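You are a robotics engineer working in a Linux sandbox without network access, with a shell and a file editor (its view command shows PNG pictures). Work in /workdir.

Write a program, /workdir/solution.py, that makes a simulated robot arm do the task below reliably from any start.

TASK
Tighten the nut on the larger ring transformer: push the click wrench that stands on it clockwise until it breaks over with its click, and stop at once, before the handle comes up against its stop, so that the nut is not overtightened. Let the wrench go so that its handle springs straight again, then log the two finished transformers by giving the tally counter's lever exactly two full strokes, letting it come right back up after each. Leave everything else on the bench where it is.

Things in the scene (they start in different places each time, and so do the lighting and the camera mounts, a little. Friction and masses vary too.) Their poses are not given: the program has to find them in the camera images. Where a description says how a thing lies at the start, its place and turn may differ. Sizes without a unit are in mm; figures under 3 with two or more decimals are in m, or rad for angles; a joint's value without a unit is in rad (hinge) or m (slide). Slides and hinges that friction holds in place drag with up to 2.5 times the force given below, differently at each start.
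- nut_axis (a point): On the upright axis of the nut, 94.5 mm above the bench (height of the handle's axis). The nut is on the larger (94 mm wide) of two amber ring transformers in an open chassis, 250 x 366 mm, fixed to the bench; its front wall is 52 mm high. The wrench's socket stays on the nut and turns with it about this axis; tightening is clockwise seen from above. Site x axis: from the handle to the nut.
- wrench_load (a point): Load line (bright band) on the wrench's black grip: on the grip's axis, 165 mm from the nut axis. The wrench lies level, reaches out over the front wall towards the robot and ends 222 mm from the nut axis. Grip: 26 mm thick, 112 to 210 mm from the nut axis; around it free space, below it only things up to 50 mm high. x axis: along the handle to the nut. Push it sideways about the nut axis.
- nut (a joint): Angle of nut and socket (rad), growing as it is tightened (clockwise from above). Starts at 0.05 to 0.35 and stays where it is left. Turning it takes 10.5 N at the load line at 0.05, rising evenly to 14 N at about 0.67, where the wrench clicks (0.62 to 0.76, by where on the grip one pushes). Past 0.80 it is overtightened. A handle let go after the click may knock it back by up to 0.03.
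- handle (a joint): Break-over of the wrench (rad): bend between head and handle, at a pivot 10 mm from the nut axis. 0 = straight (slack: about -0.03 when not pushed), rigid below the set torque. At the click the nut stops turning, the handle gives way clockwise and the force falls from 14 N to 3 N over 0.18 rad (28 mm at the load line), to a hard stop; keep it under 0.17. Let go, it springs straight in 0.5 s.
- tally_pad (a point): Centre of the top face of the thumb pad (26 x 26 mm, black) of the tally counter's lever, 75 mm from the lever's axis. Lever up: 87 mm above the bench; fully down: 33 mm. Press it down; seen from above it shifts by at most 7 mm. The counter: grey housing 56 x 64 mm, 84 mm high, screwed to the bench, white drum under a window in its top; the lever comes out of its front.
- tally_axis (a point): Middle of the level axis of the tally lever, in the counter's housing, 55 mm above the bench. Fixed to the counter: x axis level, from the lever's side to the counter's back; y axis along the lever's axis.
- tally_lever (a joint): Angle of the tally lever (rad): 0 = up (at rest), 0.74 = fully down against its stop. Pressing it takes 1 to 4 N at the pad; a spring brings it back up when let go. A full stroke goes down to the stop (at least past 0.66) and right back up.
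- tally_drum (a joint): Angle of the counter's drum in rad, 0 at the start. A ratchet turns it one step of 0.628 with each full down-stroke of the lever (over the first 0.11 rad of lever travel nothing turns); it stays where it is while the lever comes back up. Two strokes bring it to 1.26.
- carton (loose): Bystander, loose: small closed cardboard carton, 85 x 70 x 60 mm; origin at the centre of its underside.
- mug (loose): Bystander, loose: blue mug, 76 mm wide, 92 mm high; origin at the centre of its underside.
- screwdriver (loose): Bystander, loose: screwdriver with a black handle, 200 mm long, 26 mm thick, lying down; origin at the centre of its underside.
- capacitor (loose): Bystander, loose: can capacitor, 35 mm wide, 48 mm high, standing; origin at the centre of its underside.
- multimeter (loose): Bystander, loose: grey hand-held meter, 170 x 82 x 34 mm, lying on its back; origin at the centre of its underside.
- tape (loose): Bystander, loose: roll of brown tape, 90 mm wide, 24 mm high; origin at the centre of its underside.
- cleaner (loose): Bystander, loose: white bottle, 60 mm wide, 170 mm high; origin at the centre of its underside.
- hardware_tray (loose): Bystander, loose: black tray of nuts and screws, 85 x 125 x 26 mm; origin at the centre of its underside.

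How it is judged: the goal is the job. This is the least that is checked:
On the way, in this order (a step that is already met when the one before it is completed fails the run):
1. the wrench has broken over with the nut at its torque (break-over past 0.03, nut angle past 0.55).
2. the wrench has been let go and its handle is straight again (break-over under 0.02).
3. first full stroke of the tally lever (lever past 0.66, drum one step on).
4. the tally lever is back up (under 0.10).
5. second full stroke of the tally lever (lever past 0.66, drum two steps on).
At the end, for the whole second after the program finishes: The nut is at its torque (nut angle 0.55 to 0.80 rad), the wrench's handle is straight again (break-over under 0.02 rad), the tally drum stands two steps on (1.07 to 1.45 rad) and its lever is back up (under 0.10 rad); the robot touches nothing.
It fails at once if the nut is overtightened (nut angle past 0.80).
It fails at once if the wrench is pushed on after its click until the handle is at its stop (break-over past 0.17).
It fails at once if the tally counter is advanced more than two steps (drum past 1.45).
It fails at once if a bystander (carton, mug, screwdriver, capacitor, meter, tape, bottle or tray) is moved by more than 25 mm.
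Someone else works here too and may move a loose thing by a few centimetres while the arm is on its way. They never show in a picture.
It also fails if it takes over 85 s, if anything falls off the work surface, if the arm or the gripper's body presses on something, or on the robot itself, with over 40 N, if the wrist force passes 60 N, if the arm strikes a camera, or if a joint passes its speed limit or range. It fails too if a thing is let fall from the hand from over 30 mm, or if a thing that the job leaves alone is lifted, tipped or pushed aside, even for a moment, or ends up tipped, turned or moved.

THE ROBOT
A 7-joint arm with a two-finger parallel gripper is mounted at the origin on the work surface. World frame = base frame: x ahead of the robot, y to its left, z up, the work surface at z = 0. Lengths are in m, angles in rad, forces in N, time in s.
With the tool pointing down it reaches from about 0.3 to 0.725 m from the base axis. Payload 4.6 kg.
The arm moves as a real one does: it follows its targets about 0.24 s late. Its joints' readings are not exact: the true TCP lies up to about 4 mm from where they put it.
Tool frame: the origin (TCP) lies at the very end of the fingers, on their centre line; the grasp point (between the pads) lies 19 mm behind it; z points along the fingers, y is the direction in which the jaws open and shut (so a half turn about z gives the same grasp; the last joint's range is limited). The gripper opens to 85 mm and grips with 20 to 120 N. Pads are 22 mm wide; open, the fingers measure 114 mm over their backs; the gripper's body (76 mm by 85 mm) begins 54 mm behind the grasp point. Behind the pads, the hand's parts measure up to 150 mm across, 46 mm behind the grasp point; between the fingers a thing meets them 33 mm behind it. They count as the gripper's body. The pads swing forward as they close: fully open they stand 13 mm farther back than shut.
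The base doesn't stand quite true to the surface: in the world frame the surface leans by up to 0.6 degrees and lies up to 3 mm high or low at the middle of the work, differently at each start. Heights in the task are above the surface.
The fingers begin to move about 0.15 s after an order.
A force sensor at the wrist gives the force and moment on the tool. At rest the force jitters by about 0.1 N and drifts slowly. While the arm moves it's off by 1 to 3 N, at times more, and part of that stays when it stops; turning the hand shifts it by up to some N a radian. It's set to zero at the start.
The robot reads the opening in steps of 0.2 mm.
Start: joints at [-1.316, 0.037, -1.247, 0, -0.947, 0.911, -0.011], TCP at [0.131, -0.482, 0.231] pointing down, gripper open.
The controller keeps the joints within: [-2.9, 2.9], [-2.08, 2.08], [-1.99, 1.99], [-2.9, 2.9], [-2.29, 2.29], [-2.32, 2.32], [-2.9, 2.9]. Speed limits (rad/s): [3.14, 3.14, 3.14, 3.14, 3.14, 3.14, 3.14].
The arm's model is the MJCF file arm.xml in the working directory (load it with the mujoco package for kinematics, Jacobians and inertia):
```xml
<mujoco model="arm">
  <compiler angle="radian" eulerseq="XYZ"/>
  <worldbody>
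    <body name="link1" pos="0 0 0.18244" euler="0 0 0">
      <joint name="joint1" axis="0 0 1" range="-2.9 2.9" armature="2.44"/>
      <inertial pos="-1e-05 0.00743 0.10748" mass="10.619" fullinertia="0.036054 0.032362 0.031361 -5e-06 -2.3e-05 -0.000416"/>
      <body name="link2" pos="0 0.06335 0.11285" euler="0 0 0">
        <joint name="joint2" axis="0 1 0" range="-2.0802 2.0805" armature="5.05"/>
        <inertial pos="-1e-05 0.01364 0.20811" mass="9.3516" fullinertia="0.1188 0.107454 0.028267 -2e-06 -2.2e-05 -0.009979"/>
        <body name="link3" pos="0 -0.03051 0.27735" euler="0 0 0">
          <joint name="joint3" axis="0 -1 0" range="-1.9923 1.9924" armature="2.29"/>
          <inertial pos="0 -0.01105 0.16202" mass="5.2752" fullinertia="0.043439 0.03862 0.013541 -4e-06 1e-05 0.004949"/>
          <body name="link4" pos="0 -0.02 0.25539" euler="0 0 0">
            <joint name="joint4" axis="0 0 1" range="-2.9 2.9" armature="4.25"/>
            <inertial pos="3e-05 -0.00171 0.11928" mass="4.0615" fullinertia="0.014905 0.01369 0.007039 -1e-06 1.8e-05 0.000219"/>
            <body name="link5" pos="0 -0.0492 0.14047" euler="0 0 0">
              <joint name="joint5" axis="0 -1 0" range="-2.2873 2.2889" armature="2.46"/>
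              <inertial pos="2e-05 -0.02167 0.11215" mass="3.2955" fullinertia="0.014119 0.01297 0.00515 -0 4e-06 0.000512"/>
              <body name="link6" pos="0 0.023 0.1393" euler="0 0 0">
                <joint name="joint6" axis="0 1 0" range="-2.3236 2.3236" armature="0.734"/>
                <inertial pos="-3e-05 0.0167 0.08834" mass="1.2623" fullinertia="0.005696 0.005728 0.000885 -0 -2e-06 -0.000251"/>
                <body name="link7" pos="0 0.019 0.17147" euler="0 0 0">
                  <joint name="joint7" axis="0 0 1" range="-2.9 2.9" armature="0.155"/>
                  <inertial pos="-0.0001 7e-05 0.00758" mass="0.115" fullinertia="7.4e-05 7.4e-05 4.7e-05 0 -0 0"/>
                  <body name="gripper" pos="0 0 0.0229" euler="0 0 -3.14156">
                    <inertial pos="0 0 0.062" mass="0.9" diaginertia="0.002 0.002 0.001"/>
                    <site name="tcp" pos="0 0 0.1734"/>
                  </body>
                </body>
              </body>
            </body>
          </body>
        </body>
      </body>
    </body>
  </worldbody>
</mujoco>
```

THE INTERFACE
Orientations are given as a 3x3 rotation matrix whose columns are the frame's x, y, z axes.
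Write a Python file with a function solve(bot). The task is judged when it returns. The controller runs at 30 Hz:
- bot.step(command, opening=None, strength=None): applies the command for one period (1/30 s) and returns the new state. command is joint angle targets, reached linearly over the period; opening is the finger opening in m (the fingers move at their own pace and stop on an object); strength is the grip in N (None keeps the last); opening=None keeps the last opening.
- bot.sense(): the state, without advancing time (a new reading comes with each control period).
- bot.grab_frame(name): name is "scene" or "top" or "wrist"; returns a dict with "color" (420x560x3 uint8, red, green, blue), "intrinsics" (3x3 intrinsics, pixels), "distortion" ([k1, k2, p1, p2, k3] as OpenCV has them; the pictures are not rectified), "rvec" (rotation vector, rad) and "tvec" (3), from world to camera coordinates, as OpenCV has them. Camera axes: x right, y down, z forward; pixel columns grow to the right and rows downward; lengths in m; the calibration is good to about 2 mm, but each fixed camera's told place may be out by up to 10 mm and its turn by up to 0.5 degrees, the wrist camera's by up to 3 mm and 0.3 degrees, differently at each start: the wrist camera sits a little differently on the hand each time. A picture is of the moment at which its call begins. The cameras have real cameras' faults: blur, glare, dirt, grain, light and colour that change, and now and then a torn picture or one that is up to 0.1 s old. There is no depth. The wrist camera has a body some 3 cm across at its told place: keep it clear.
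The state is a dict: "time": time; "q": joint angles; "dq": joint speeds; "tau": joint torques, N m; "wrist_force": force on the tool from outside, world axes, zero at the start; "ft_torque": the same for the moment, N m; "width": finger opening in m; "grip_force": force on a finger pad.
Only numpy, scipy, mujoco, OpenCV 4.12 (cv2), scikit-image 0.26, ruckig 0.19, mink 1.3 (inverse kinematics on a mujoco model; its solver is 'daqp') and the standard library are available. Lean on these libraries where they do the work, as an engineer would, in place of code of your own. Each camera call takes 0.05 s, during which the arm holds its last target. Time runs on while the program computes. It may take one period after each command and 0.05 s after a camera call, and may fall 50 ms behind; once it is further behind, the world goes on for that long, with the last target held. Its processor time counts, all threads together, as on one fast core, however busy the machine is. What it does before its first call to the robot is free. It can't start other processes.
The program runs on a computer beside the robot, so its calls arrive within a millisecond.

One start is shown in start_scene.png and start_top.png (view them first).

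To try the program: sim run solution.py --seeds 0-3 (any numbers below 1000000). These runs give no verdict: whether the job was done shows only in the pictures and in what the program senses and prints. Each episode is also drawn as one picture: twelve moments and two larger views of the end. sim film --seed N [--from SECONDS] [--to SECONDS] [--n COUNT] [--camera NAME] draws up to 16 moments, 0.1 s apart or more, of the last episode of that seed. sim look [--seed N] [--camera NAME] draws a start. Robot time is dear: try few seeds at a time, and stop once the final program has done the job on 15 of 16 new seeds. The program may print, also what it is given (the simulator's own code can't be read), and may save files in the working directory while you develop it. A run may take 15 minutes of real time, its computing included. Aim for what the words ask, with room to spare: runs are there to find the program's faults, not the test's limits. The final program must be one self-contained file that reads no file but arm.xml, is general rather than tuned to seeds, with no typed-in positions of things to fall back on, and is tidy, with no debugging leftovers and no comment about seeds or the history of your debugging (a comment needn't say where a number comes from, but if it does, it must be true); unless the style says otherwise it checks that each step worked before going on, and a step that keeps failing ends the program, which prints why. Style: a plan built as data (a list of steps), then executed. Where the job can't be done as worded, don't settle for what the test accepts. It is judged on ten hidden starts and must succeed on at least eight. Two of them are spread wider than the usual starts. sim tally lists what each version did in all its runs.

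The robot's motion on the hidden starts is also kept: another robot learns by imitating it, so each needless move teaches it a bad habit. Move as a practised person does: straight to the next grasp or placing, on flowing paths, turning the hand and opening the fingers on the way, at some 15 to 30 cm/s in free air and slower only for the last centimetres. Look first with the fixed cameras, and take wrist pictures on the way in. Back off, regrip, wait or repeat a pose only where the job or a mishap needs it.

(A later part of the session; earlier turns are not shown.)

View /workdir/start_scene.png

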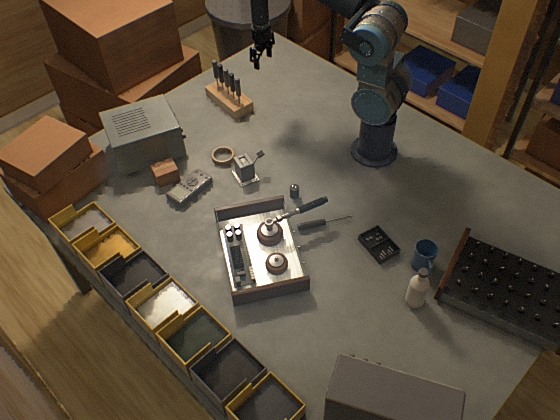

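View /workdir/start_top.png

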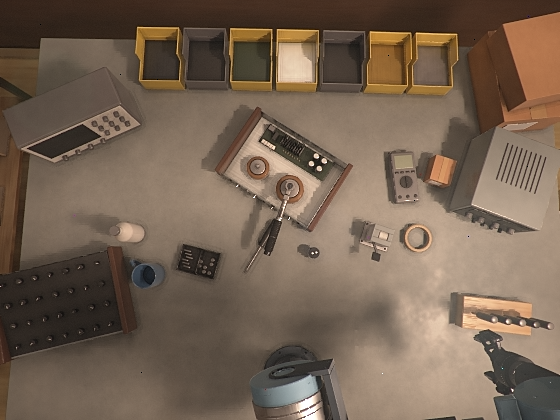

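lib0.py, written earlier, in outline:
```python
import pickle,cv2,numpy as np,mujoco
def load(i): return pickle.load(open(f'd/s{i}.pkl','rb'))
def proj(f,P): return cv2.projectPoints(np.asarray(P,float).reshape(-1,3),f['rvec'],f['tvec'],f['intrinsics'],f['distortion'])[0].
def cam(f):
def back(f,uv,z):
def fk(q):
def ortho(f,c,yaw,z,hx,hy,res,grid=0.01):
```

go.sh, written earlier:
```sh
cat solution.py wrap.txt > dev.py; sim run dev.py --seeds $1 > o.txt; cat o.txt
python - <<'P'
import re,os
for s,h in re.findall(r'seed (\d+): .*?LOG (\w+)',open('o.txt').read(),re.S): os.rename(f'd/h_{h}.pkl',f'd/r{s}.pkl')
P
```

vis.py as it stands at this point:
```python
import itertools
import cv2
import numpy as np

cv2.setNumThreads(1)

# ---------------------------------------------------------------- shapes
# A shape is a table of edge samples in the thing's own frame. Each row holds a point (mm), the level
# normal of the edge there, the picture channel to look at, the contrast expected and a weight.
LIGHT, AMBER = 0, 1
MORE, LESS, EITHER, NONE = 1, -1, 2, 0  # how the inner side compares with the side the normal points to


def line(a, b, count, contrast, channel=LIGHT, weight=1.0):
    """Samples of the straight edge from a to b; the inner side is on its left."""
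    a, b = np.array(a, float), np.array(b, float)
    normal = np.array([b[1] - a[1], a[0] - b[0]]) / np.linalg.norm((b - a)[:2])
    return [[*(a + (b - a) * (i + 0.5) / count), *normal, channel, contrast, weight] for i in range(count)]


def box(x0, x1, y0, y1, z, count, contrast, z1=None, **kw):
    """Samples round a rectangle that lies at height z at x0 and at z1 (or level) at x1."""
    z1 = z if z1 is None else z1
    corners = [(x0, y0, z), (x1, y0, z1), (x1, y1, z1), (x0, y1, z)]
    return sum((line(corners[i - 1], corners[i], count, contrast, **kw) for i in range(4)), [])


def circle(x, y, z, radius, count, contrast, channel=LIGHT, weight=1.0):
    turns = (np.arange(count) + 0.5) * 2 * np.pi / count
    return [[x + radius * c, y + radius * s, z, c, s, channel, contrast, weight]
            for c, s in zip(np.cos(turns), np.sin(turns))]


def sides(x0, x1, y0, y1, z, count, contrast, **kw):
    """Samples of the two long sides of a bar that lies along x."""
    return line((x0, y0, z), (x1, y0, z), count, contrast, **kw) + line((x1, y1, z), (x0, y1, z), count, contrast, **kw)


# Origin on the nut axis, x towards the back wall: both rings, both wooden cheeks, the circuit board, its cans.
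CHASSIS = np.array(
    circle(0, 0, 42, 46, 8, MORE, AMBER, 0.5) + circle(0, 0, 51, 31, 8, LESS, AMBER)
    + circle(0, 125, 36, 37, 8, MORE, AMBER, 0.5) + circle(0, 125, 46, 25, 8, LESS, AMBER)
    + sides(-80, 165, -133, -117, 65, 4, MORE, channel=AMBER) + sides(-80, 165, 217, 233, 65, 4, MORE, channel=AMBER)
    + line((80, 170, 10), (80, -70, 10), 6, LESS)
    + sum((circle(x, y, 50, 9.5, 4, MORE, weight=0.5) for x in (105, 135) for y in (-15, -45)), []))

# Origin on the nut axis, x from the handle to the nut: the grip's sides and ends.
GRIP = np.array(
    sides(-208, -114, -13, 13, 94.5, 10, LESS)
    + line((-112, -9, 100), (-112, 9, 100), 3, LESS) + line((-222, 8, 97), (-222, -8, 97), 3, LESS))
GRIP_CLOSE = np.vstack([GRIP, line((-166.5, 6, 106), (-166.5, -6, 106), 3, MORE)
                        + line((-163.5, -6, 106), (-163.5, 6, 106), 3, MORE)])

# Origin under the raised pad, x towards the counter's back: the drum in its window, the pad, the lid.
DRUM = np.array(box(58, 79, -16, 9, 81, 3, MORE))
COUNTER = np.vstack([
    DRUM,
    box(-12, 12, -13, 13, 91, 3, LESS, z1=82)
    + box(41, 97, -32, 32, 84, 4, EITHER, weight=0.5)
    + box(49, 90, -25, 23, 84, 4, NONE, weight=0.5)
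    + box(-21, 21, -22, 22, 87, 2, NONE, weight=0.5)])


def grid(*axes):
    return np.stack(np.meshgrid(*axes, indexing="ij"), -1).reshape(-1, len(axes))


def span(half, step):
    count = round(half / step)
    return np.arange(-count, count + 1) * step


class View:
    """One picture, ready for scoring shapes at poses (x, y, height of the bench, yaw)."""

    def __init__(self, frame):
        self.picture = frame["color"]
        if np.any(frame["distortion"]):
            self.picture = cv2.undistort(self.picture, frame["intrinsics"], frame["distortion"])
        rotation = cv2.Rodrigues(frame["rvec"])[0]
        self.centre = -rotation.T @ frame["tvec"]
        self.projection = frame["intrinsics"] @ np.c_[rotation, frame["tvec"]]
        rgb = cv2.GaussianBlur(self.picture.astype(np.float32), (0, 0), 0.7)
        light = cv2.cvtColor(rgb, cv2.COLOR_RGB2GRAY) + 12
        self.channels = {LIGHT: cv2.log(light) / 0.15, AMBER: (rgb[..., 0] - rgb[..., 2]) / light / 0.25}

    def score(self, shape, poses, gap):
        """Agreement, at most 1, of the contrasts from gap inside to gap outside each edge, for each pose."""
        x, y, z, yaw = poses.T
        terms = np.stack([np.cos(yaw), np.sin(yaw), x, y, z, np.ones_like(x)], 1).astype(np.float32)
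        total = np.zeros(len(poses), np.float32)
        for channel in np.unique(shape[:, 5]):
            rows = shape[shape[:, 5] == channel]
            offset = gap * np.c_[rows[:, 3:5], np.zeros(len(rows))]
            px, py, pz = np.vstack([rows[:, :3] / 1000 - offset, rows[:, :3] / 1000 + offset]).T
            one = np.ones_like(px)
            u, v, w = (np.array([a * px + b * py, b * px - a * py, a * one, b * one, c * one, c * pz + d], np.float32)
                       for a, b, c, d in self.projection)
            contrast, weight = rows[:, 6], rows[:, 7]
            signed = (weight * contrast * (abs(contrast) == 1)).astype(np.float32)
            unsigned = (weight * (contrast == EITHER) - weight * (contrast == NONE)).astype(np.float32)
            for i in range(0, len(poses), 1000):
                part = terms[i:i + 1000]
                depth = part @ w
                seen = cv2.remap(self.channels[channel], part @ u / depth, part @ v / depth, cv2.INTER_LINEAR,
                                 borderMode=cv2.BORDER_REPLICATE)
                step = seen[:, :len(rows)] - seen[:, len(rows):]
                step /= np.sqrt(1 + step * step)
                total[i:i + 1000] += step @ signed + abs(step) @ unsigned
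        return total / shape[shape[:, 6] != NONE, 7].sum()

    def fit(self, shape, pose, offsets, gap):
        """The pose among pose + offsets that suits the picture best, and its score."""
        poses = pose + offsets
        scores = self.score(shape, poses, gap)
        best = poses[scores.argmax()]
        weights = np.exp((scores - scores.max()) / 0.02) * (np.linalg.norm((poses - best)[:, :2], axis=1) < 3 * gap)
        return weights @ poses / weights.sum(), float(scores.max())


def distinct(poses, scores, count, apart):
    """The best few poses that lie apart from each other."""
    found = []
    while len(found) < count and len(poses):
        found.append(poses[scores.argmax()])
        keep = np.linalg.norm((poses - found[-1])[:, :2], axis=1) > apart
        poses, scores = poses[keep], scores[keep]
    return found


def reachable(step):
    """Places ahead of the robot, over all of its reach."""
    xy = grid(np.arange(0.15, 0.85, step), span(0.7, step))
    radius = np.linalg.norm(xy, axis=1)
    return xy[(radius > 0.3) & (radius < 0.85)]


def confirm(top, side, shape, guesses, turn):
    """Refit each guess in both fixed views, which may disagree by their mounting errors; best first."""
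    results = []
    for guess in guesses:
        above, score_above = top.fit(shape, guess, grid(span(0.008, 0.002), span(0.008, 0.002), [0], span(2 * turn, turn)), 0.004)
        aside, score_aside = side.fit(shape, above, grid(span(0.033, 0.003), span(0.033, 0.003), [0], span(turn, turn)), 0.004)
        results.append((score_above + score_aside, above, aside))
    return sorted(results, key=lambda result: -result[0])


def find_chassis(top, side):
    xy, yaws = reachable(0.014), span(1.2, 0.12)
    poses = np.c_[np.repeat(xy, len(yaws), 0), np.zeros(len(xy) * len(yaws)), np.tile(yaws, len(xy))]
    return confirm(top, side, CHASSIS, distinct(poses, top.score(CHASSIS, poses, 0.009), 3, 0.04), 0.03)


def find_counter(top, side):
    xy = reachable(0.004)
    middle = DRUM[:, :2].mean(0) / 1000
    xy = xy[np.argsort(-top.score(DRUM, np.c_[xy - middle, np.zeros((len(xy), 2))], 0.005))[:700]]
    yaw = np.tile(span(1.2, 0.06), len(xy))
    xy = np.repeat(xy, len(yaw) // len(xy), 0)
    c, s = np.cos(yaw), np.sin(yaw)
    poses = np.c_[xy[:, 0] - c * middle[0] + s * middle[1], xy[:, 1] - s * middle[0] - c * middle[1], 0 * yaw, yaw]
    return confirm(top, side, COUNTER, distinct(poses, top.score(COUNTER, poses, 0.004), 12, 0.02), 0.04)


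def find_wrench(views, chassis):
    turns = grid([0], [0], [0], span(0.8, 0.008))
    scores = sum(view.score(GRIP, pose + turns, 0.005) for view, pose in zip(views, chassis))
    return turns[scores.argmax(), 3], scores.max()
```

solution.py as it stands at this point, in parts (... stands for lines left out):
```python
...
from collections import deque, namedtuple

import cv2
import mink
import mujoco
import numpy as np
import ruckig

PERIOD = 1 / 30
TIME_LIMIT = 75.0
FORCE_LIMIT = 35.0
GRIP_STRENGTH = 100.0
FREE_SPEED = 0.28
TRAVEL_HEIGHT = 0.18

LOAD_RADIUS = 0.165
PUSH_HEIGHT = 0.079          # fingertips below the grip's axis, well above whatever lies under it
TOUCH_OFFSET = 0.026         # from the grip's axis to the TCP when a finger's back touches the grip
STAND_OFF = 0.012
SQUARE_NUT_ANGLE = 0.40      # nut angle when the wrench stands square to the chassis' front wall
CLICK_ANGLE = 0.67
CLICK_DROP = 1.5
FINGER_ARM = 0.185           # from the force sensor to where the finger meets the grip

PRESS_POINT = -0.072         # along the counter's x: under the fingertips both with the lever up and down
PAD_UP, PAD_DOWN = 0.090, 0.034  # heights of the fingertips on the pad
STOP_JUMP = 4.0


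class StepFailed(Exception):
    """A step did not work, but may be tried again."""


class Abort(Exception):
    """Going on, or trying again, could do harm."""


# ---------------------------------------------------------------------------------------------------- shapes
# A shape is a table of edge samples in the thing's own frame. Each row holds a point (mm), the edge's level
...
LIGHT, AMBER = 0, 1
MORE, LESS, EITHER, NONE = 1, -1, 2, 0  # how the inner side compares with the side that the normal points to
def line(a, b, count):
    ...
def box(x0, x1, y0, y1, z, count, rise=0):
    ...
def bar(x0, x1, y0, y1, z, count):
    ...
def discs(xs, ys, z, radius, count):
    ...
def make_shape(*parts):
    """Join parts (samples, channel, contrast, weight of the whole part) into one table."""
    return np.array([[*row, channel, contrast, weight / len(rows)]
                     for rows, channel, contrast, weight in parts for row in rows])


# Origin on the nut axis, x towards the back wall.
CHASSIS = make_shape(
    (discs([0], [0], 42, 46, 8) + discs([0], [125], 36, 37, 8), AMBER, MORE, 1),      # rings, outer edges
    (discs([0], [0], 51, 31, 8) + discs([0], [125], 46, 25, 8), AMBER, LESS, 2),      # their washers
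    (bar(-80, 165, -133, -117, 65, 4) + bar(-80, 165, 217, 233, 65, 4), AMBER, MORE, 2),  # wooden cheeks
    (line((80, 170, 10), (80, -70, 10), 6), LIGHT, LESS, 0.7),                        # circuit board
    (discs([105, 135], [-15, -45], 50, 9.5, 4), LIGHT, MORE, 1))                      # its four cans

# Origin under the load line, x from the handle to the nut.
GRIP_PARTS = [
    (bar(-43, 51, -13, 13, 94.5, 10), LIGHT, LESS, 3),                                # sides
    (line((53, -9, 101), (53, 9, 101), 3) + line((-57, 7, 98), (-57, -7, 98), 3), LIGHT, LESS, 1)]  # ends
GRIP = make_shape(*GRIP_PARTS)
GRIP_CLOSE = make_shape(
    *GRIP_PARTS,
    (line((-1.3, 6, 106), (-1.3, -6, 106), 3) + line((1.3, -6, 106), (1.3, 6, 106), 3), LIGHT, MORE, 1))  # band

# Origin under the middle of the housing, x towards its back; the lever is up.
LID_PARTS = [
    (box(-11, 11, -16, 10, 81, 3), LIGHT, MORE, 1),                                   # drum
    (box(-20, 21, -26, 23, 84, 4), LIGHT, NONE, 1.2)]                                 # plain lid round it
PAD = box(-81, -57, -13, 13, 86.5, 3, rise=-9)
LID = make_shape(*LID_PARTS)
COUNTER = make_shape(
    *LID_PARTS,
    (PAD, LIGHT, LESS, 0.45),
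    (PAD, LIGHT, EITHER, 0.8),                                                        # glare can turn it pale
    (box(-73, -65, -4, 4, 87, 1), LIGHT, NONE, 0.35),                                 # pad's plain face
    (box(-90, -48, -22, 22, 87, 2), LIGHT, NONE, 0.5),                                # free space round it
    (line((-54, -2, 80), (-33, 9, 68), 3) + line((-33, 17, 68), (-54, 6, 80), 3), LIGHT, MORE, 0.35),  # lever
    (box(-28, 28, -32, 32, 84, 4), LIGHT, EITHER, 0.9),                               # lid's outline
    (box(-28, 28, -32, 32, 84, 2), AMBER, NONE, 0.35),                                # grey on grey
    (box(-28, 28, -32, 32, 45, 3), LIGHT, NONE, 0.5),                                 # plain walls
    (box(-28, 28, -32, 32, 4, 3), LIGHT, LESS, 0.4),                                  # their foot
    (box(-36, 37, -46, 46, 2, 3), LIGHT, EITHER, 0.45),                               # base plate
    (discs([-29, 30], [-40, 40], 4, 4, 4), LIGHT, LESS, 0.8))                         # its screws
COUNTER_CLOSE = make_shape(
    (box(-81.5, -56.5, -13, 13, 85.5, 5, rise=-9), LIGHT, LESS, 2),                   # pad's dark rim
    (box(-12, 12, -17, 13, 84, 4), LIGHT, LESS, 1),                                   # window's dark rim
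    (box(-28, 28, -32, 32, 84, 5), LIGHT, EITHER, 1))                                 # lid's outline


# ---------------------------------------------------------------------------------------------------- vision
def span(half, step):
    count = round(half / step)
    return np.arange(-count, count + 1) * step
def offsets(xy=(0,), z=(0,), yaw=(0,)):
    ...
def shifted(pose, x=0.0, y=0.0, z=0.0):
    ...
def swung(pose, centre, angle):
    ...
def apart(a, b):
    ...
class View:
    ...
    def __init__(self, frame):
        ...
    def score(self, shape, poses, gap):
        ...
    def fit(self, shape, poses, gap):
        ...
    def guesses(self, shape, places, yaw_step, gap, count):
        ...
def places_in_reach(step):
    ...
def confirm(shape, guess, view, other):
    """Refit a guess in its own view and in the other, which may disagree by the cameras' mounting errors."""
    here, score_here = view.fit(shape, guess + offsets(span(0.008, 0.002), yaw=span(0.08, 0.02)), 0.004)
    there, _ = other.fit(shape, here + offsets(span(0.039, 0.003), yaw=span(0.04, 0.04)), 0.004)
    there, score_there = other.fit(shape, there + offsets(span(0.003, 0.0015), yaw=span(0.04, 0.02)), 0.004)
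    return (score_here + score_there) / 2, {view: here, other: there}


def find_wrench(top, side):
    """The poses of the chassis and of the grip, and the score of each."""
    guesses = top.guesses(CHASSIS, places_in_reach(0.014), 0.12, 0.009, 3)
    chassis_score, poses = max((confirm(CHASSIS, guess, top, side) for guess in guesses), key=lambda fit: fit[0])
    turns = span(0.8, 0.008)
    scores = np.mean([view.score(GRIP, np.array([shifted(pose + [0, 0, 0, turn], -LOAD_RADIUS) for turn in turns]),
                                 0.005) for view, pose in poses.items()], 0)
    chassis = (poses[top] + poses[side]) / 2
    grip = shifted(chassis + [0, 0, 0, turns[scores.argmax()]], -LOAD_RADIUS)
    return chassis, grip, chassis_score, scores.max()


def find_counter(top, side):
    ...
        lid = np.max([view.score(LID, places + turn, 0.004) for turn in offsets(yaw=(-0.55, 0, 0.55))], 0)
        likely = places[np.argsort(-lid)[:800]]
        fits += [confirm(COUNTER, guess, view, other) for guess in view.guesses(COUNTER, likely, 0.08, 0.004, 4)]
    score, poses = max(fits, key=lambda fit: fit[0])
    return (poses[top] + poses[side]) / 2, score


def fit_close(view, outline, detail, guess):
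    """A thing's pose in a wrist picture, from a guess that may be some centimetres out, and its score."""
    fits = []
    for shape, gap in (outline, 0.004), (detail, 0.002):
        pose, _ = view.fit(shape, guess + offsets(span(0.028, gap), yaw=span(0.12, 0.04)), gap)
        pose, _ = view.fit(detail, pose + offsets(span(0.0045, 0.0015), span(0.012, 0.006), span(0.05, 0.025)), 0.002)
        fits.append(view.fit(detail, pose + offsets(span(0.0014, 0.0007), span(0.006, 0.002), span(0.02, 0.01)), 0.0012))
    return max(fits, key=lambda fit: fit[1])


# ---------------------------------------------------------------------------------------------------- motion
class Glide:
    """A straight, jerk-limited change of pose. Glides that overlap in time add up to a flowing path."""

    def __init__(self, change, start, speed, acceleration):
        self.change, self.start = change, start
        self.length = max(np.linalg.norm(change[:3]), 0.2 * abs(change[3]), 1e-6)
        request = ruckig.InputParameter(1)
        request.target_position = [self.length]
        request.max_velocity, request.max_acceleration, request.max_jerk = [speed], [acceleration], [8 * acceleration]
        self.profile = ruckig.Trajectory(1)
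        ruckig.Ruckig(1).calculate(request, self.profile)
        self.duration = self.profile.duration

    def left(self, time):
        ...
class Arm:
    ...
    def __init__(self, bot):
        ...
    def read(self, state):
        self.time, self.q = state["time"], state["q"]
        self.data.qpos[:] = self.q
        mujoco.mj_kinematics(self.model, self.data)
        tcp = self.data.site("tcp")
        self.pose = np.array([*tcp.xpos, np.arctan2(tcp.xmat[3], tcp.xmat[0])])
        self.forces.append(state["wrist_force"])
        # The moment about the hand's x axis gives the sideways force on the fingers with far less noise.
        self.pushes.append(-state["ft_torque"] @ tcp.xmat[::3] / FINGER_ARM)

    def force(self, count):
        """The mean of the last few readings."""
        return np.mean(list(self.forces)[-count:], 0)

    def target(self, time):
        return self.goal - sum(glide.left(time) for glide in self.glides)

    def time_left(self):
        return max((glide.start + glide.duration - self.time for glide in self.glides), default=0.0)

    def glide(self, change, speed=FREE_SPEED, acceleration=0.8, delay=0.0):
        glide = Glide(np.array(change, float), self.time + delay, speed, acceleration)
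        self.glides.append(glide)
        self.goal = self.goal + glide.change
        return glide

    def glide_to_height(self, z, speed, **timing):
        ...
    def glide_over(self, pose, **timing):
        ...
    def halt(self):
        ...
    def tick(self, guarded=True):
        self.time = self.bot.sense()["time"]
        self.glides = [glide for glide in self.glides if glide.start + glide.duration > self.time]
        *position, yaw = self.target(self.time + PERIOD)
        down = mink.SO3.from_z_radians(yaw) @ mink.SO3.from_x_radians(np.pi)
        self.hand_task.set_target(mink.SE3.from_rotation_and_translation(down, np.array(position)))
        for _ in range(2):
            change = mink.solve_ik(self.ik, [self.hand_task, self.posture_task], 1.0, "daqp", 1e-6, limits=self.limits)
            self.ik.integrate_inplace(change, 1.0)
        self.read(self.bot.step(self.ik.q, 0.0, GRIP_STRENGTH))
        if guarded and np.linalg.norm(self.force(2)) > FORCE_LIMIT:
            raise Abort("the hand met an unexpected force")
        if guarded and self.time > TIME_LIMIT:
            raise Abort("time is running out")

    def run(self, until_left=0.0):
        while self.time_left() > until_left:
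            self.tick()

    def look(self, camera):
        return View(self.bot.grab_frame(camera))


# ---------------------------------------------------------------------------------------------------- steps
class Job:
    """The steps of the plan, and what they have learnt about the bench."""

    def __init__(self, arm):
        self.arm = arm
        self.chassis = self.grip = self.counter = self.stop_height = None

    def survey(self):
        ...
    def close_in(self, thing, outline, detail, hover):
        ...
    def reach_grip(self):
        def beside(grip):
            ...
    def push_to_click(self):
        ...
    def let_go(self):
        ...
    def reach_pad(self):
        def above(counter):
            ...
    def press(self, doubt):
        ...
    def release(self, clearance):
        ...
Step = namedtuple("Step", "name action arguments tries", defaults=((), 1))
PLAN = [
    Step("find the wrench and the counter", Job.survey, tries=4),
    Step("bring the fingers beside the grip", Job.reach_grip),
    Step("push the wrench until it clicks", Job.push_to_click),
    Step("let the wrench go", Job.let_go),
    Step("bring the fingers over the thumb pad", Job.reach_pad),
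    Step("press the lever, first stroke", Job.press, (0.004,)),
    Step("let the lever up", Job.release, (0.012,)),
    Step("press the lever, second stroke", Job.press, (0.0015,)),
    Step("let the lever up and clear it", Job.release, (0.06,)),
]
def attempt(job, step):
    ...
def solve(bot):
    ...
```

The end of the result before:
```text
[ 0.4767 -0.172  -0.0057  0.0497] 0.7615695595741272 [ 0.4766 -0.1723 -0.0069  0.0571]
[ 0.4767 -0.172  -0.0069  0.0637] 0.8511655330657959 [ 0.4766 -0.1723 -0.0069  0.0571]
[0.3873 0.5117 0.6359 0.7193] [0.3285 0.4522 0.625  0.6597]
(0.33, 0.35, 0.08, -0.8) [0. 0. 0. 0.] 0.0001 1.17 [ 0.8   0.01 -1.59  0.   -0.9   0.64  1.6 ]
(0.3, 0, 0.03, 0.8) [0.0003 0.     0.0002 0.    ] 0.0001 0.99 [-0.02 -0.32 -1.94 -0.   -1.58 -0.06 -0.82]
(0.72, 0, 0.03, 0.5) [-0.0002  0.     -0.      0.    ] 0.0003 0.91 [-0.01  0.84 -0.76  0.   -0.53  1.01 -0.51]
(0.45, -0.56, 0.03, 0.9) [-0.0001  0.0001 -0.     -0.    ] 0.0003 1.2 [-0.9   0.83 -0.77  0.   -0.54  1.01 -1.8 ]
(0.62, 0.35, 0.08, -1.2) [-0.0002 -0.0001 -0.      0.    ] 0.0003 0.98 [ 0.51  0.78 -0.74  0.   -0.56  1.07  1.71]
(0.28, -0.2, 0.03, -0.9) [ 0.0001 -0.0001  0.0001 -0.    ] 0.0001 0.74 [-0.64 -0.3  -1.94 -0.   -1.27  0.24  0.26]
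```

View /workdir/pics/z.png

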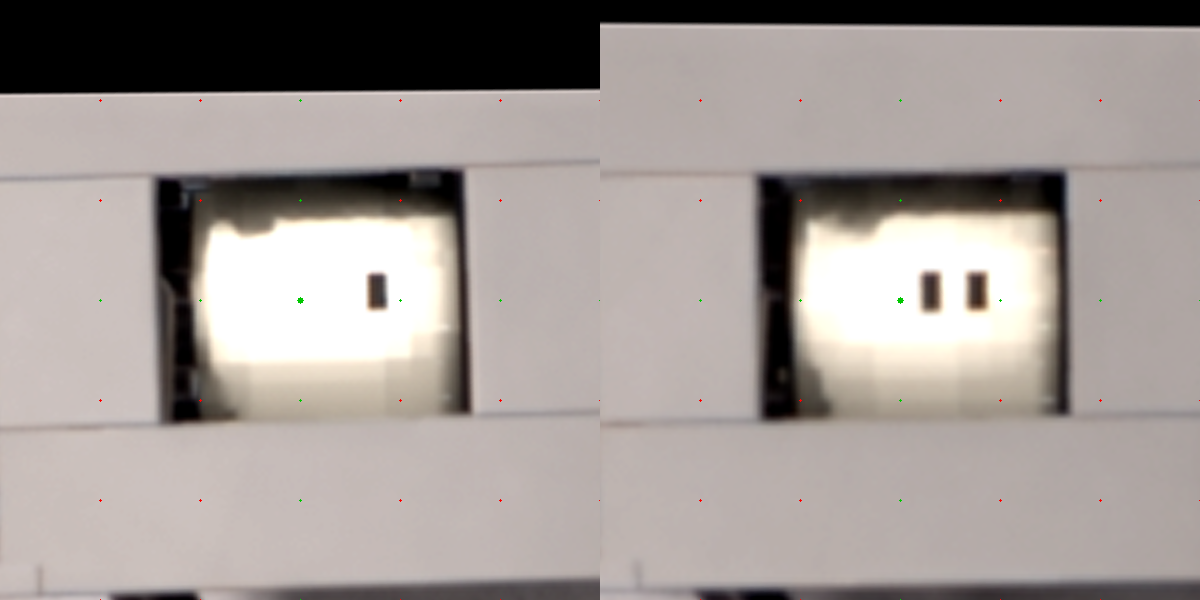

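```bash
cd /workdir; python - <<'E'
s=open('solution.py').read()
a=s.index("PERIOD = 1 / 30"); b=s.index("class StepFailed")
s=s[:a]+'''PERIOD = 1 / 30
TIME_LIMIT = 75.0
FORCE_LIMIT = 45.0
GRIP_STRENGTH = 100.0
FREE_SPEED = 0.28
DESCENT_SPEED = 0.11
TRAVEL_HEIGHT = 0.18

LOAD_RADIUS = 0.165
PUSH_HEIGHT = 0.079      # of the fingertips: below the grip's axis, well above whatever lies under it
TOUCH_OFFSET = 0.026     # from the grip's axis to the TCP when a finger's back touches the grip
STAND_OFF = 0.012        # gap to the grip while the fingers come down
SENSOR_ARM = 0.185       # from the force sensor to where the finger meets the grip
SQUARE_ANGLE = 0.40      # nut angle at which the wrench stands square to the chassis' front wall
CLICK_DROP = 1.5         # fall from the highest push that counts as the click

PRESS_POINT = -0.072     # along the counter's x: on the pad both with the lever up and with it down
PAD_DOWN = 0.037         # height of the fingertips when they hold the lever at its stop
STROKE = 0.056           # their travel from the raised pad to the stop
CREEP_SPEED = 0.009      # the stop is stiff and the arm answers late
STOP_JUMP = 5.0          # sudden rise of the force at the stop
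STOP_FORCE = 16.0        # far more than the free lever needs


'''+s[b:]
s=s.replace("FINGER_ARM","SENSOR_ARM")
s=s.replace('''LIGHT, EITHER, 1))                                 # lid's outline

''','''LIGHT, EITHER, 1))                                 # lid's outline
RAISED_PAD = make_shape(                                                              # what the fingers leave in view
    (line((-56.5, -13, 81), (-56.5, 13, 81), 8) + bar(-64, -57, -13, 13, 82.5, 3), LIGHT, LESS, 1))
DRUM_MARKS = [make_shape((bar(-0.7, 2.3, y - 1, y + 1, 79, 3), LIGHT, LESS, 1))       # one more with each count
              for y in (-7.7, -3.1, 1.5)]

''')
a=s.index("def find_wrench"); b=s.index("def fit_close")
s=s[:a]+'''def find_chassis(top, side):
    """The chassis' score and its pose in each view."""
    guesses = top.guesses(CHASSIS, places_in_reach(0.014), 0.12, 0.009, 3)
    return max((confirm(CHASSIS, guess, top, side) for guess in guesses), key=lambda fit: fit[0])


def grip_at(chassis, angle):
    """The grip's pose when the wrench stands straight at this nut angle."""
    return shifted(chassis + [0, 0, 0, SQUARE_ANGLE - angle], -LOAD_RADIUS)


def find_nut_angle(sights):
    """The angle at which the wrench stands, and its score, from pairs (view, the chassis' pose in it)."""
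    angles = np.arange(-0.15, 1.0, 0.008)
    scores = np.mean([view.score(GRIP, np.array([grip_at(chassis, angle) for angle in angles]), 0.005)
                      for view, chassis in sights], 0)
    return angles[scores.argmax()], scores.max()


def find_counter(top, side):
    """The counter's score and pose. Either view may propose it, as glare can hide it in one."""
    places, fits = places_in_reach(0.004), []
    for view, other in (top, side), (side, top):
        lid = np.max([view.score(LID, places + turn, 0.004) for turn in offsets(yaw=(-0.55, 0, 0.55))], 0)
        likely = places[np.argsort(-lid)[:800]]
        fits += [confirm(COUNTER, guess, view, other) for guess in view.guesses(COUNTER, likely, 0.08, 0.004, 4)]
    score, poses = max(fits, key=lambda fit: fit[0])
    return score, np.mean(poses, 0)


'''+s[b:]
s=s.replace("return (score_here + score_there) / 2, {view: here, other: there}","return (score_here + score_there) / 2, (here, there)")
s=s.replace('''        fits.append(view.fit(detail, pose + offsets(span(0.0014, 0.0007), span(0.006, 0.002), span(0.02, 0.01)), 0.0012))
''','''        fine = offsets(span(0.0014, 0.0007), span(0.006, 0.002), span(0.02, 0.01))
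        fits.append(view.fit(detail, pose + fine, 0.0012))
''')
a=s.index("    def glide(self"); b=s.index("    def tick(")
s=s[:a]+'''    def glide(self, change, speed=FREE_SPEED, delay=0.0):
        self.glides.append(Glide(np.array(change, float), self.time + delay, speed))
        self.goal = self.goal + change

    def glide_over(self, pose):
        self.glide((pose - self.goal) * [1, 1, 0, 1])

    def glide_to_height(self, z, speed, delay=0.0):
        self.glide([0, 0, z - self.goal[2], 0], speed, delay)

    def descend_next(self, z):
        """Go down to this height, setting off as the present glides slow down."""
        self.glide_to_height(z, DESCENT_SPEED, delay=max(self.time_left() - 0.27, 0))

    def halt(self):
        """Drop all glides and keep the present target."""
        self.goal, self.glides = self.target(self.time), []

'''+s[b:]
s=s.replace("def __init__(self, change, start, speed, acceleration):","def __init__(self, change, start, speed):").replace("[speed], [acceleration], [8 * acceleration]","[speed], [0.8], [6.4]")
s=s.replace('''    def force(self, count):
        """The mean of the last few readings."""
        return np.mean(list(self.forces)[-count:], 0)

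''','').replace("np.linalg.norm(self.force(2))","np.linalg.norm(self.forces[-1])")
s=s.replace('''        while self.time_left() > until_left:
            self.tick()
''','''        while self.time_left() > until_left:
            self.tick()

    def wait(self, duration):
        for _ in range(round(duration / PERIOD)):
            self.tick()
''')
a=s.index("class Job:")
s=s[:a]+'''def beside_grip(grip):
    return shifted(grip, y=-TOUCH_OFFSET - STAND_OFF, z=0.125)


def over_pad(counter):
    return shifted(counter, PRESS_POINT, z=PAD_DOWN + STROKE + 0.02)


class Job:
    """The steps of the plan, and what they have learnt about the bench."""

    def __init__(self, arm):
        self.arm = arm
        self.chassis = self.grip = self.counter = self.stop_height = None
        self.chassis_in = {}

    def survey(self):
        top, side = self.arm.look("top"), self.arm.look("scene")
        chassis_score, poses = find_chassis(top, side)
        angle, wrench_score = find_nut_angle(zip((top, side), poses))
        counter_score, self.counter = find_counter(top, side)
        self.chassis_in = dict(zip(("top", "scene"), poses))
        self.chassis = np.mean(poses, 0)
        self.grip = grip_at(self.chassis, angle)
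        self.arm.tick()
        print('DBG survey %.2f %.2f %.2f angle %.3f' % (chassis_score, wrench_score, counter_score, angle))
        for name, score, least in (("chassis", chassis_score, 0.35), ("wrench", wrench_score, 0.45),
                                   ("counter", counter_score, 0.25)):
            if score < least:
                raise StepFailed(f"the fixed cameras do not show the {name} (score {score:.2f})")

    def head_for(self, pose):
        """Set off for this pose at travel height, rising first if the hand is low."""
        arm = self.arm
        if arm.goal[2] < TRAVEL_HEIGHT - 0.001:
            arm.glide_to_height(TRAVEL_HEIGHT, 0.2)
            arm.run(until_left=0.2)
        arm.glide_to_height(TRAVEL_HEIGHT, 0.04, delay=0.5 if arm.goal[2] > TRAVEL_HEIGHT + 0.001 else 0)
        arm.glide_over(pose)

    def head_for_grip(self):
        self.head_for(beside_grip(self.grip))

    def head_for_pad(self):
        self.head_for(over_pad(self.counter))

    def close_in(self, thing, outline, detail, hover):
        """Steer to hover(thing) by wrist pictures on the way; return the thing's pose once it is sure.

        A picture may be old, which shifts the fit by the way travelled since. So a fit only counts when an
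        earlier one agrees with it, and the last one has to be from close by, where the hand is slow.
        """
        arm = self.arm
        deadline, fits = arm.time + arm.time_left() + 1.5, []
        while apart(arm.pose, arm.goal) > 0.095 and arm.time < deadline:
            arm.tick()
        while arm.time < deadline:
            pose, score = fit_close(arm.look("wrist"), outline, detail, thing)
            print('DBG close', round(arm.time,2), round(arm.time_left(),2), round(apart(arm.pose, arm.goal),3), (hover(pose)-hover(thing)).round(4), round(score,2))
            if score > 0.55:
                if not fits:
                    arm.glide_to_height(hover(thing)[2], DESCENT_SPEED)
                if any(apart(hover(pose), hover(fit)) < 0.003 and abs(pose[2] - fit[2]) < 0.006 for fit in fits):
                    close = apart(arm.pose, arm.goal) < 0.04
                    arm.glide_over(hover(pose))
                    if close:
                        return pose
                fits.append(pose)
            arm.wait(0.1)
        raise StepFailed("the wrist pictures do not show it where the fixed cameras did")

    def reach_grip(self):
        self.grip = self.close_in(self.grip, GRIP, GRIP_CLOSE, beside_grip)
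        self.arm.descend_next(self.grip[2] + PUSH_HEIGHT)
        while self.arm.time_left() > 0.1:
            self.arm.tick()
            if self.arm.forces[-1][2] > STOP_FORCE:
                self.arm.halt()
                raise StepFailed("the fingers came down on something")

    def push_to_click(self):
        """Swing the hand about the nut, slower where the click is due, until the push falls off."""
        arm = self.arm
        nut = shifted(self.grip, LOAD_RADIUS)
        rest = np.median(arm.pushes)
        peak = speed = 0.0
        while True:
            x, y = (nut - shifted(arm.pose, y=TOUCH_OFFSET))[:2]
            angle = SQUARE_ANGLE + self.chassis[3] - np.arctan2(y, x)
            push = arm.pushes[-1] - rest
            peak = max(peak, push)
            if angle > 0.58 and peak > 8 and peak - push > CLICK_DROP:
                print('DBG click %.2f %.3f %.2f' % (arm.time, angle, peak))
                return
            if angle > 0.8:
                raise Abort("no click came where it was due")
            speed += np.clip((0.06 if angle < 0.54 else 0.035) - speed, -0.004, 0.008)
            arm.goal = swung(arm.goal, nut, -speed * PERIOD / LOAD_RADIUS)
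            arm.tick()

    def let_go(self):
        """Swing back, so that the handle straightens against the finger, and lift off."""
        arm = self.arm
        arm.glide(swung(arm.goal, shifted(self.grip, LOAD_RADIUS), 0.24) - arm.goal, 0.1)
        arm.glide_to_height(TRAVEL_HEIGHT, 0.2, delay=0.4)
        arm.run(until_left=0.75)

    def check_wrench(self):
        """See in passing that the wrench, left alone, stands straight at the angle of its click."""
        arm = self.arm
        while arm.pose[2] < 0.15:
            arm.tick()
        for camera in ("scene", "top") * 3:
            angle, score = find_nut_angle([(arm.look(camera), self.chassis_in[camera])])
            print('DBG wrench %.2f %s %.3f %.2f' % (arm.time, camera, angle, score))
            if score > 0.4 and 0.56 < angle < 0.74:
                return
            arm.wait(0.2)
        angle, score = find_nut_angle([(arm.look(camera), pose) for camera, pose in self.chassis_in.items()])
        if score < 0.45 or angle > 0.56:
            raise Abort(f"it is not seen straight at its click (angle {angle:.2f}, score {score:.2f})")
        self.grip = grip_at(self.chassis, angle)
        raise StepFailed(f"the nut is only at {angle:.2f} rad")

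    def reach_pad(self):
        self.counter = self.close_in(self.counter, COUNTER, COUNTER_CLOSE, over_pad)
        self.stop_height = self.counter[2] + PAD_DOWN

    def press(self, doubt):
        """Press briskly to within doubt of the lever's stop, then creep until the stop is felt."""
        arm = self.arm
        rest = np.median(arm.forces, 0)[2]
        arm.descend_next(self.stop_height + doubt)
        while True:
            if arm.time_left() <= 0:
                arm.goal = arm.goal - [0, 0, CREEP_SPEED * PERIOD, 0]
            arm.tick()
            above = arm.pose[2] - self.stop_height
            upward = np.array(arm.forces)[:, 2] - rest
            if upward[-1] > STOP_FORCE or (above < doubt + 0.003 and upward[-1] - np.median(upward) > STOP_JUMP):
                break
            if above < -0.012:
                raise Abort("the lever's stop was not felt")
        print('DBG stop %.2f %.4f %.4f' % (arm.time, above, arm.goal[2] - self.stop_height))
        if above > 2 * doubt + 0.002:
            raise Abort(f"the fingers were held up {above * 1000:.0f} mm above the lever's stop")
        arm.halt()
        self.stop_height = arm.pose[2]
        arm.goal[2] = self.stop_height + 0.002

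    def release(self, clearance):
        arm = self.arm
        arm.glide_to_height(self.stop_height + STROKE + clearance, 0.15)
        arm.run()
        arm.wait(0.1)

    def read_counter(self):
        """From one wrist picture: whether the lever is up, and the number of marks on the drum."""
        view = self.arm.look("wrist")
        pose, s0 = fit_close(view, COUNTER, COUNTER_CLOSE, self.counter)
        _, pad = view.fit(RAISED_PAD, self.counter + offsets(span(0.003, 0.0005)), 0.0012)
        marks = [view.fit(mark, pose + offsets(span(0.0012, 0.0004)), 0.0011)[1] for mark in DRUM_MARKS]
        print('DBG read %.2f fit %.2f pad %.2f' % (self.arm.time, s0, pad), np.round(marks, 2), 'z %.4f' % (self.arm.pose[2]-self.stop_height))
        return pad > 0.4, sum(mark > 0.4 for mark in marks)

    def check_lever(self):
        lever_up, _ = self.read_counter()
        if not lever_up:
            self.arm.wait(0.2)
            raise StepFailed("the pad is not seen at its top")

    def check_count(self, count):
        lever_up, marks = self.read_counter()
        if not lever_up or marks != count:
            self.arm.wait(0.2)
            raise StepFailed(f"the drum shows {marks}" if lever_up else "the pad is not seen at its top")

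    def withdraw(self):
        """Lift the hand clear after a failure."""
        arm = self.arm
        arm.goal, arm.glides = arm.pose.copy(), []
        arm.glide_to_height(max(arm.pose[2], TRAVEL_HEIGHT), 0.15)
        while arm.time_left() > 0:
            arm.tick(guarded=False)


# ---------------------------------------------------------------------------------------------------- plan
# A step that fails is tried up to `tries` times in all, from the step with the action `redo` if it names one.
# A push or a stroke is never simply repeated: that could overrun the wrench or count once too often.
Step = namedtuple("Step", "name action arguments tries redo", defaults=((), 1, None))

PLAN = [
    Step("find the wrench and the counter", Job.survey, tries=5),
    Step("head for the grip", Job.head_for_grip),
    Step("bring the fingers down beside the grip", Job.reach_grip, tries=3, redo=Job.head_for_grip),
    Step("push the wrench until it clicks", Job.push_to_click),
    Step("let the wrench go", Job.let_go),
    Step("head for the counter", Job.head_for_pad),
    Step("see the wrench straight at its click", Job.check_wrench, tries=2, redo=Job.head_for_grip),
    Step("bring the fingers over the thumb pad", Job.reach_pad, tries=3, redo=Job.head_for_pad),
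    Step("press the lever to its stop", Job.press, (0.005,)),
    Step("let the lever up", Job.release, (0.014,)),
    Step("see the lever back up", Job.check_lever, tries=6),
    Step("press the lever to its stop again", Job.press, (0.003,)),
    Step("let the lever up and clear it", Job.release, (0.05,)),
    Step("see the lever up and two strokes counted", Job.check_count, (2,), tries=4),
]


def execute(plan, job):
    """Run the plan; return None if it all worked, or else why it ended."""
    failures = [0] * len(plan)
    index = 0
    while index < len(plan):
        step = plan[index]
        try:
            step.action(job, *step.arguments)
            index += 1
        except (StepFailed, Abort) as failure:
            failures[index] += 1
            if isinstance(failure, Abort) or failures[index] == step.tries:
                return f"could not {step.name}: {failure}"
            print(f"Trying again to {step.name}: {failure}.")
            if step.redo:
                index = [other.action for other in plan].index(step.redo)
    return None


def solve(bot):
    cv2.setNumThreads(1)
    job = Job(Arm(bot))
    failure = execute(PLAN, job)
    if failure:
        print(f"Stopped: {failure}.")
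        job.withdraw()
    else:
        print("Done: the nut is tightened to the click and the counter shows two.")
'''
open('solution.py','w').write(s)
w=open('wrap.txt').read()
a=w.index("    att=attempt"); b=w.index("    try: _solve")
w=w[:a]+'''    ex=execute; L['marks']=[]
    def execute(plan,job):
        try: return ex(plan,job)
        finally: L['job']={k:v for k,v in vars(job).items() if k!='arm'}
'''+w[b:]
open('wrap.txt','w').write(w.replace("global print,attempt","global print,execute"))
E
cat > st.py <<'E'
from lib0 import *; import sys,re
for sd in sys.argv[1:]:
    L=pickle.load(open(f'd/r{sd}.pkl','rb')); T=[];P=[];M=[];F=[];A=[]
    g=L['job']['grip']; nut=g[:2]+.165*np.array([np.cos(g[3]),np.sin(g[3])])
    for q,s in L['steps']:
        p,R=fk(s['q']); T.append(s['time']);P.append(p);M.append(-(R.T@s['ft_torque'])[0]/.185);F.append(R.T@s['wrist_force']); v=nut-p[:2]; A.append(-np.arctan2(v[1],v[0]))
    T,P,M,F,A=map(np.array,(T,P,M,F,A))
    c=[l for l in L['dbg'] if 'click' in l and 'DBG' in l]
    if not c: print(sd,'no click'); continue
    tc=float(c[0].split()[2]); w=np.where((T>tc-.6)&(T<tc+.35))[0]; i=w[M[w].argmax()]; j=w[A[w].argmax()]
    mn=M[i:w[-1]].min()
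    print(sd,'T %.1f'%T[-1],'breakover force %.3f motion %.3f'%((1-mn/M[i])*14/11*.18,(A[j]-A[i])*165/155),'peak %.1f'%M[i],'radial %.1f'%abs(F[T<tc+1,0]).max(),'vert %.1f'%abs(F[T<tc+1,2]).max(),'press %.0f'%np.linalg.norm(F[T>tc+1],axis=1).max(),[l for l in L['dbg'] if 'DBG' not in l][-1][:60], len([l for l in L['dbg'] if 'again' in l]))
E
bash go.sh 4,7,11,38 || true; python st.py 4 7 11 38
```

```text
seed 4: ran (14.71 s, 0.26 s of it while the program computed)
  peaks (forces smoothed over 0.04 s; joint_speed as a share of its limit): {'wrist_N': 19.06, 'joint_speed': 0.36}
  printed:
    DBG survey 0.69 0.89 0.41 angle 0.266
    DBG close 2.96 0.32 0.09 [ 0.0121 -0.0032  0.0054  0.0508] 0.83
    DBG close 3.11 0.61 0.052 [ 0.0115 -0.001   0.0031  0.0508] 0.98
    DBG close 3.26 0.46 0.029 [ 0.0116 -0.0011  0.0035  0.045 ] 0.99
    DBG click 6.01 0.702 13.08
    DBG wrench 7.21 scene 0.650 0.98
    DBG close 7.83 0.31 0.086 [ 0.0151  0.0036 -0.0018 -0.0039] 0.72
    DBG close 7.97 0.72 0.049 [ 0.0146  0.0037 -0.0027 -0.0038] 0.75
    DBG close 8.12 0.57 0.021 [ 0.0145  0.004  -0.0028 -0.001 ] 0.81
    DBG stop 9.88 0.0031 0.0005
    DBG read 10.74 fit 0.73 pad 0.99 [0.99 0.   0.  ] z 0.0632
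    DBG stop 12.22 0.0000 -0.0024
    DBG read 13.36 fit 0.76 pad 0.99 [ 0.99  0.99 -0.  ] z 0.1004
    Done: the nut is tightened to the click and the counter shows two.
    LOG f8bb7b
seed 7: ran (16.74 s, 0.26 s of it while the program computed)
  peaks (forces smoothed over 0.04 s; joint_speed as a share of its limit): {'wrist_N': 18.18, 'joint_speed': 0.31}
  printed:
    DBG survey 0.66 0.98 0.46 angle 0.146
    DBG close 2.92 0.31 0.087 [0.0072 0.0005 0.0037 0.056 ] 0.9
    DBG close 3.08 0.61 0.05 [0.0061 0.0005 0.004  0.0203] 0.99
    DBG close 3.23 0.46 0.026 [ 0.0065 -0.0001  0.0057  0.0184] 0.99
    DBG click 6.21 0.701 12.67
    DBG wrench 7.38 scene 0.642 0.98
    DBG close 9.12 0.34 0.094 [ 0.0076 -0.0031 -0.0035 -0.0143] 0.83
    DBG close 9.28 0.72 0.056 [ 0.007  -0.0041 -0.0056 -0.0127] 0.75
    DBG close 9.43 0.57 0.029 [ 0.0072 -0.0044 -0.0048 -0.0042] 0.74
    DBG stop 11.88 -0.0028 -0.0055
    DBG read 12.74 fit 0.67 pad 0.89 [0.98 0.   0.  ] z 0.0633
    DBG stop 14.26 -0.0000 -0.0027
    DBG read 15.39 fit 0.78 pad 0.71 [0.98 0.98 0.  ] z 0.1004
    Done: the nut is tightened to the click and the counter shows two.
    LOG 59bb79
seed 11: ran (15.56 s, 0.28 s of it while the program computed)
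  peaks (forces smoothed over 0.04 s; joint_speed as a share of its limit): {'wrist_N': 18.39, 'joint_speed': 0.4}
  printed:
    DBG survey 0.56 0.96 0.45 angle 0.122
    DBG close 2.98 0.32 0.089 [ 0.0062  0.0041 -0.0018  0.0142] 0.93
    DBG close 3.12 0.61 0.051 [ 0.0067  0.0042 -0.0022  0.0251] 0.99
    DBG close 3.27 0.46 0.03 [ 0.0064  0.004  -0.0029  0.0182] 0.98
    DBG click 6.53 0.731 12.70
    DBG wrench 7.72 scene 0.674 0.99
    DBG close 8.28 0.32 0.088 [ 0.0055  0.0048 -0.008  -0.0224] 0.74
    DBG close 8.43 0.72 0.05 [ 0.0055  0.0044 -0.0082 -0.0144] 0.78
    DBG close 8.57 0.57 0.017 [ 0.0058  0.0046 -0.0073 -0.023 ] 0.83
    DBG stop 10.69 0.0001 -0.0025
    DBG read 11.56 fit 0.74 pad 0.99 [0.99 0.   0.  ] z 0.0632
    DBG stop 13.07 -0.0001 -0.0027
    DBG read 14.21 fit 0.83 pad 0.99 [ 0.99  0.99 -0.  ] z 0.1004
    Done: the nut is tightened to the click and the counter shows two.
    LOG e5d12b
seed 38: ran (15.41 s, 0.26 s of it while the program computed)
  peaks (forces smoothed over 0.04 s; joint_speed as a share of its limit): {'wrist_N': 13.86, 'joint_speed': 0.24}
  printed:
    DBG survey 0.66 0.95 0.45 angle 0.330
    DBG close 2.89 0.31 0.086 [-0.0249  0.0087  0.0073  0.0388] 0.89
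    DBG close 3.04 0.61 0.049 [-0.0003  0.0035  0.0049  0.0227] 0.99
    DBG close 3.19 0.46 0.021 [-0.      0.0042  0.0047  0.0168] 0.99
    DBG click 5.71 0.709 13.19
    DBG wrench 6.88 scene 0.642 0.96
    DBG close 8.53 0.31 0.086 [ 0.0185 -0.0128 -0.0096  0.1007] 0.61
    DBG close 8.68 0.72 0.049 [ 0.0005  0.0003 -0.0003  0.0861] 0.58
    DBG close 8.82 0.57 0.021 [-0.0071 -0.0127 -0.0062 -0.0551] 0.47
    DBG close 8.97 0.42 0.008 [-0.0141  0.0178  0.0101 -0.0261] 0.66
    DBG close 9.12 0.27 0.002 [-0.0134  0.0196  0.0068 -0.0459] 0.52
    DBG close 9.28 0.12 0.001 [ 0.0046  0.0084  0.0033 -0.0203] 0.72
    DBG close 9.43 -0.03 0.0 [-0.0132  0.0186  0.0015 -0.0245] 0.54
    DBG close 9.57 0.0 0.0 [ 0.0035  0.0083  0.0123 -0.0191] 0.69
    DBG close 9.72 0.0 0.0 [ 0.0035  0.0081  0.0114 -0.016 ] 0.7
    Stopped: could not press the lever to its stop: the lever's stop was not felt.
    LOG 582d85
seed 4 drawn, picture: /workdir/pics/film_49_4.png
seed 7 drawn, picture: /workdir/pics/film_49_7.png
seed 11 drawn, picture: /workdir/pics/film_49_11.png
seed 38 drawn, picture: /workdir/pics/film_49_38.png
4 run
4 T 13.4 breakover force 0.079 motion 0.075 peak 13.1 radial 4.0 vert 4.2 press 20 Done: the nut is tightened to the click and the counter show 0
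7 T 15.4 breakover force 0.087 motion 0.086 peak 12.7 radial 6.9 vert 5.8 press 19 Done: the nut is tightened to the click and the counter show 0
11 T 14.2 breakover force 0.079 motion 0.079 peak 12.7 radial 6.6 vert 3.1 press 19 Done: the nut is tightened to the click and the counter show 0
38 T 14.1 breakover force 0.079 motion 0.083 peak 13.2 radial 4.7 vert 3.4 press 12 Stopped: could not press the lever to its stop: the lever's  0
```

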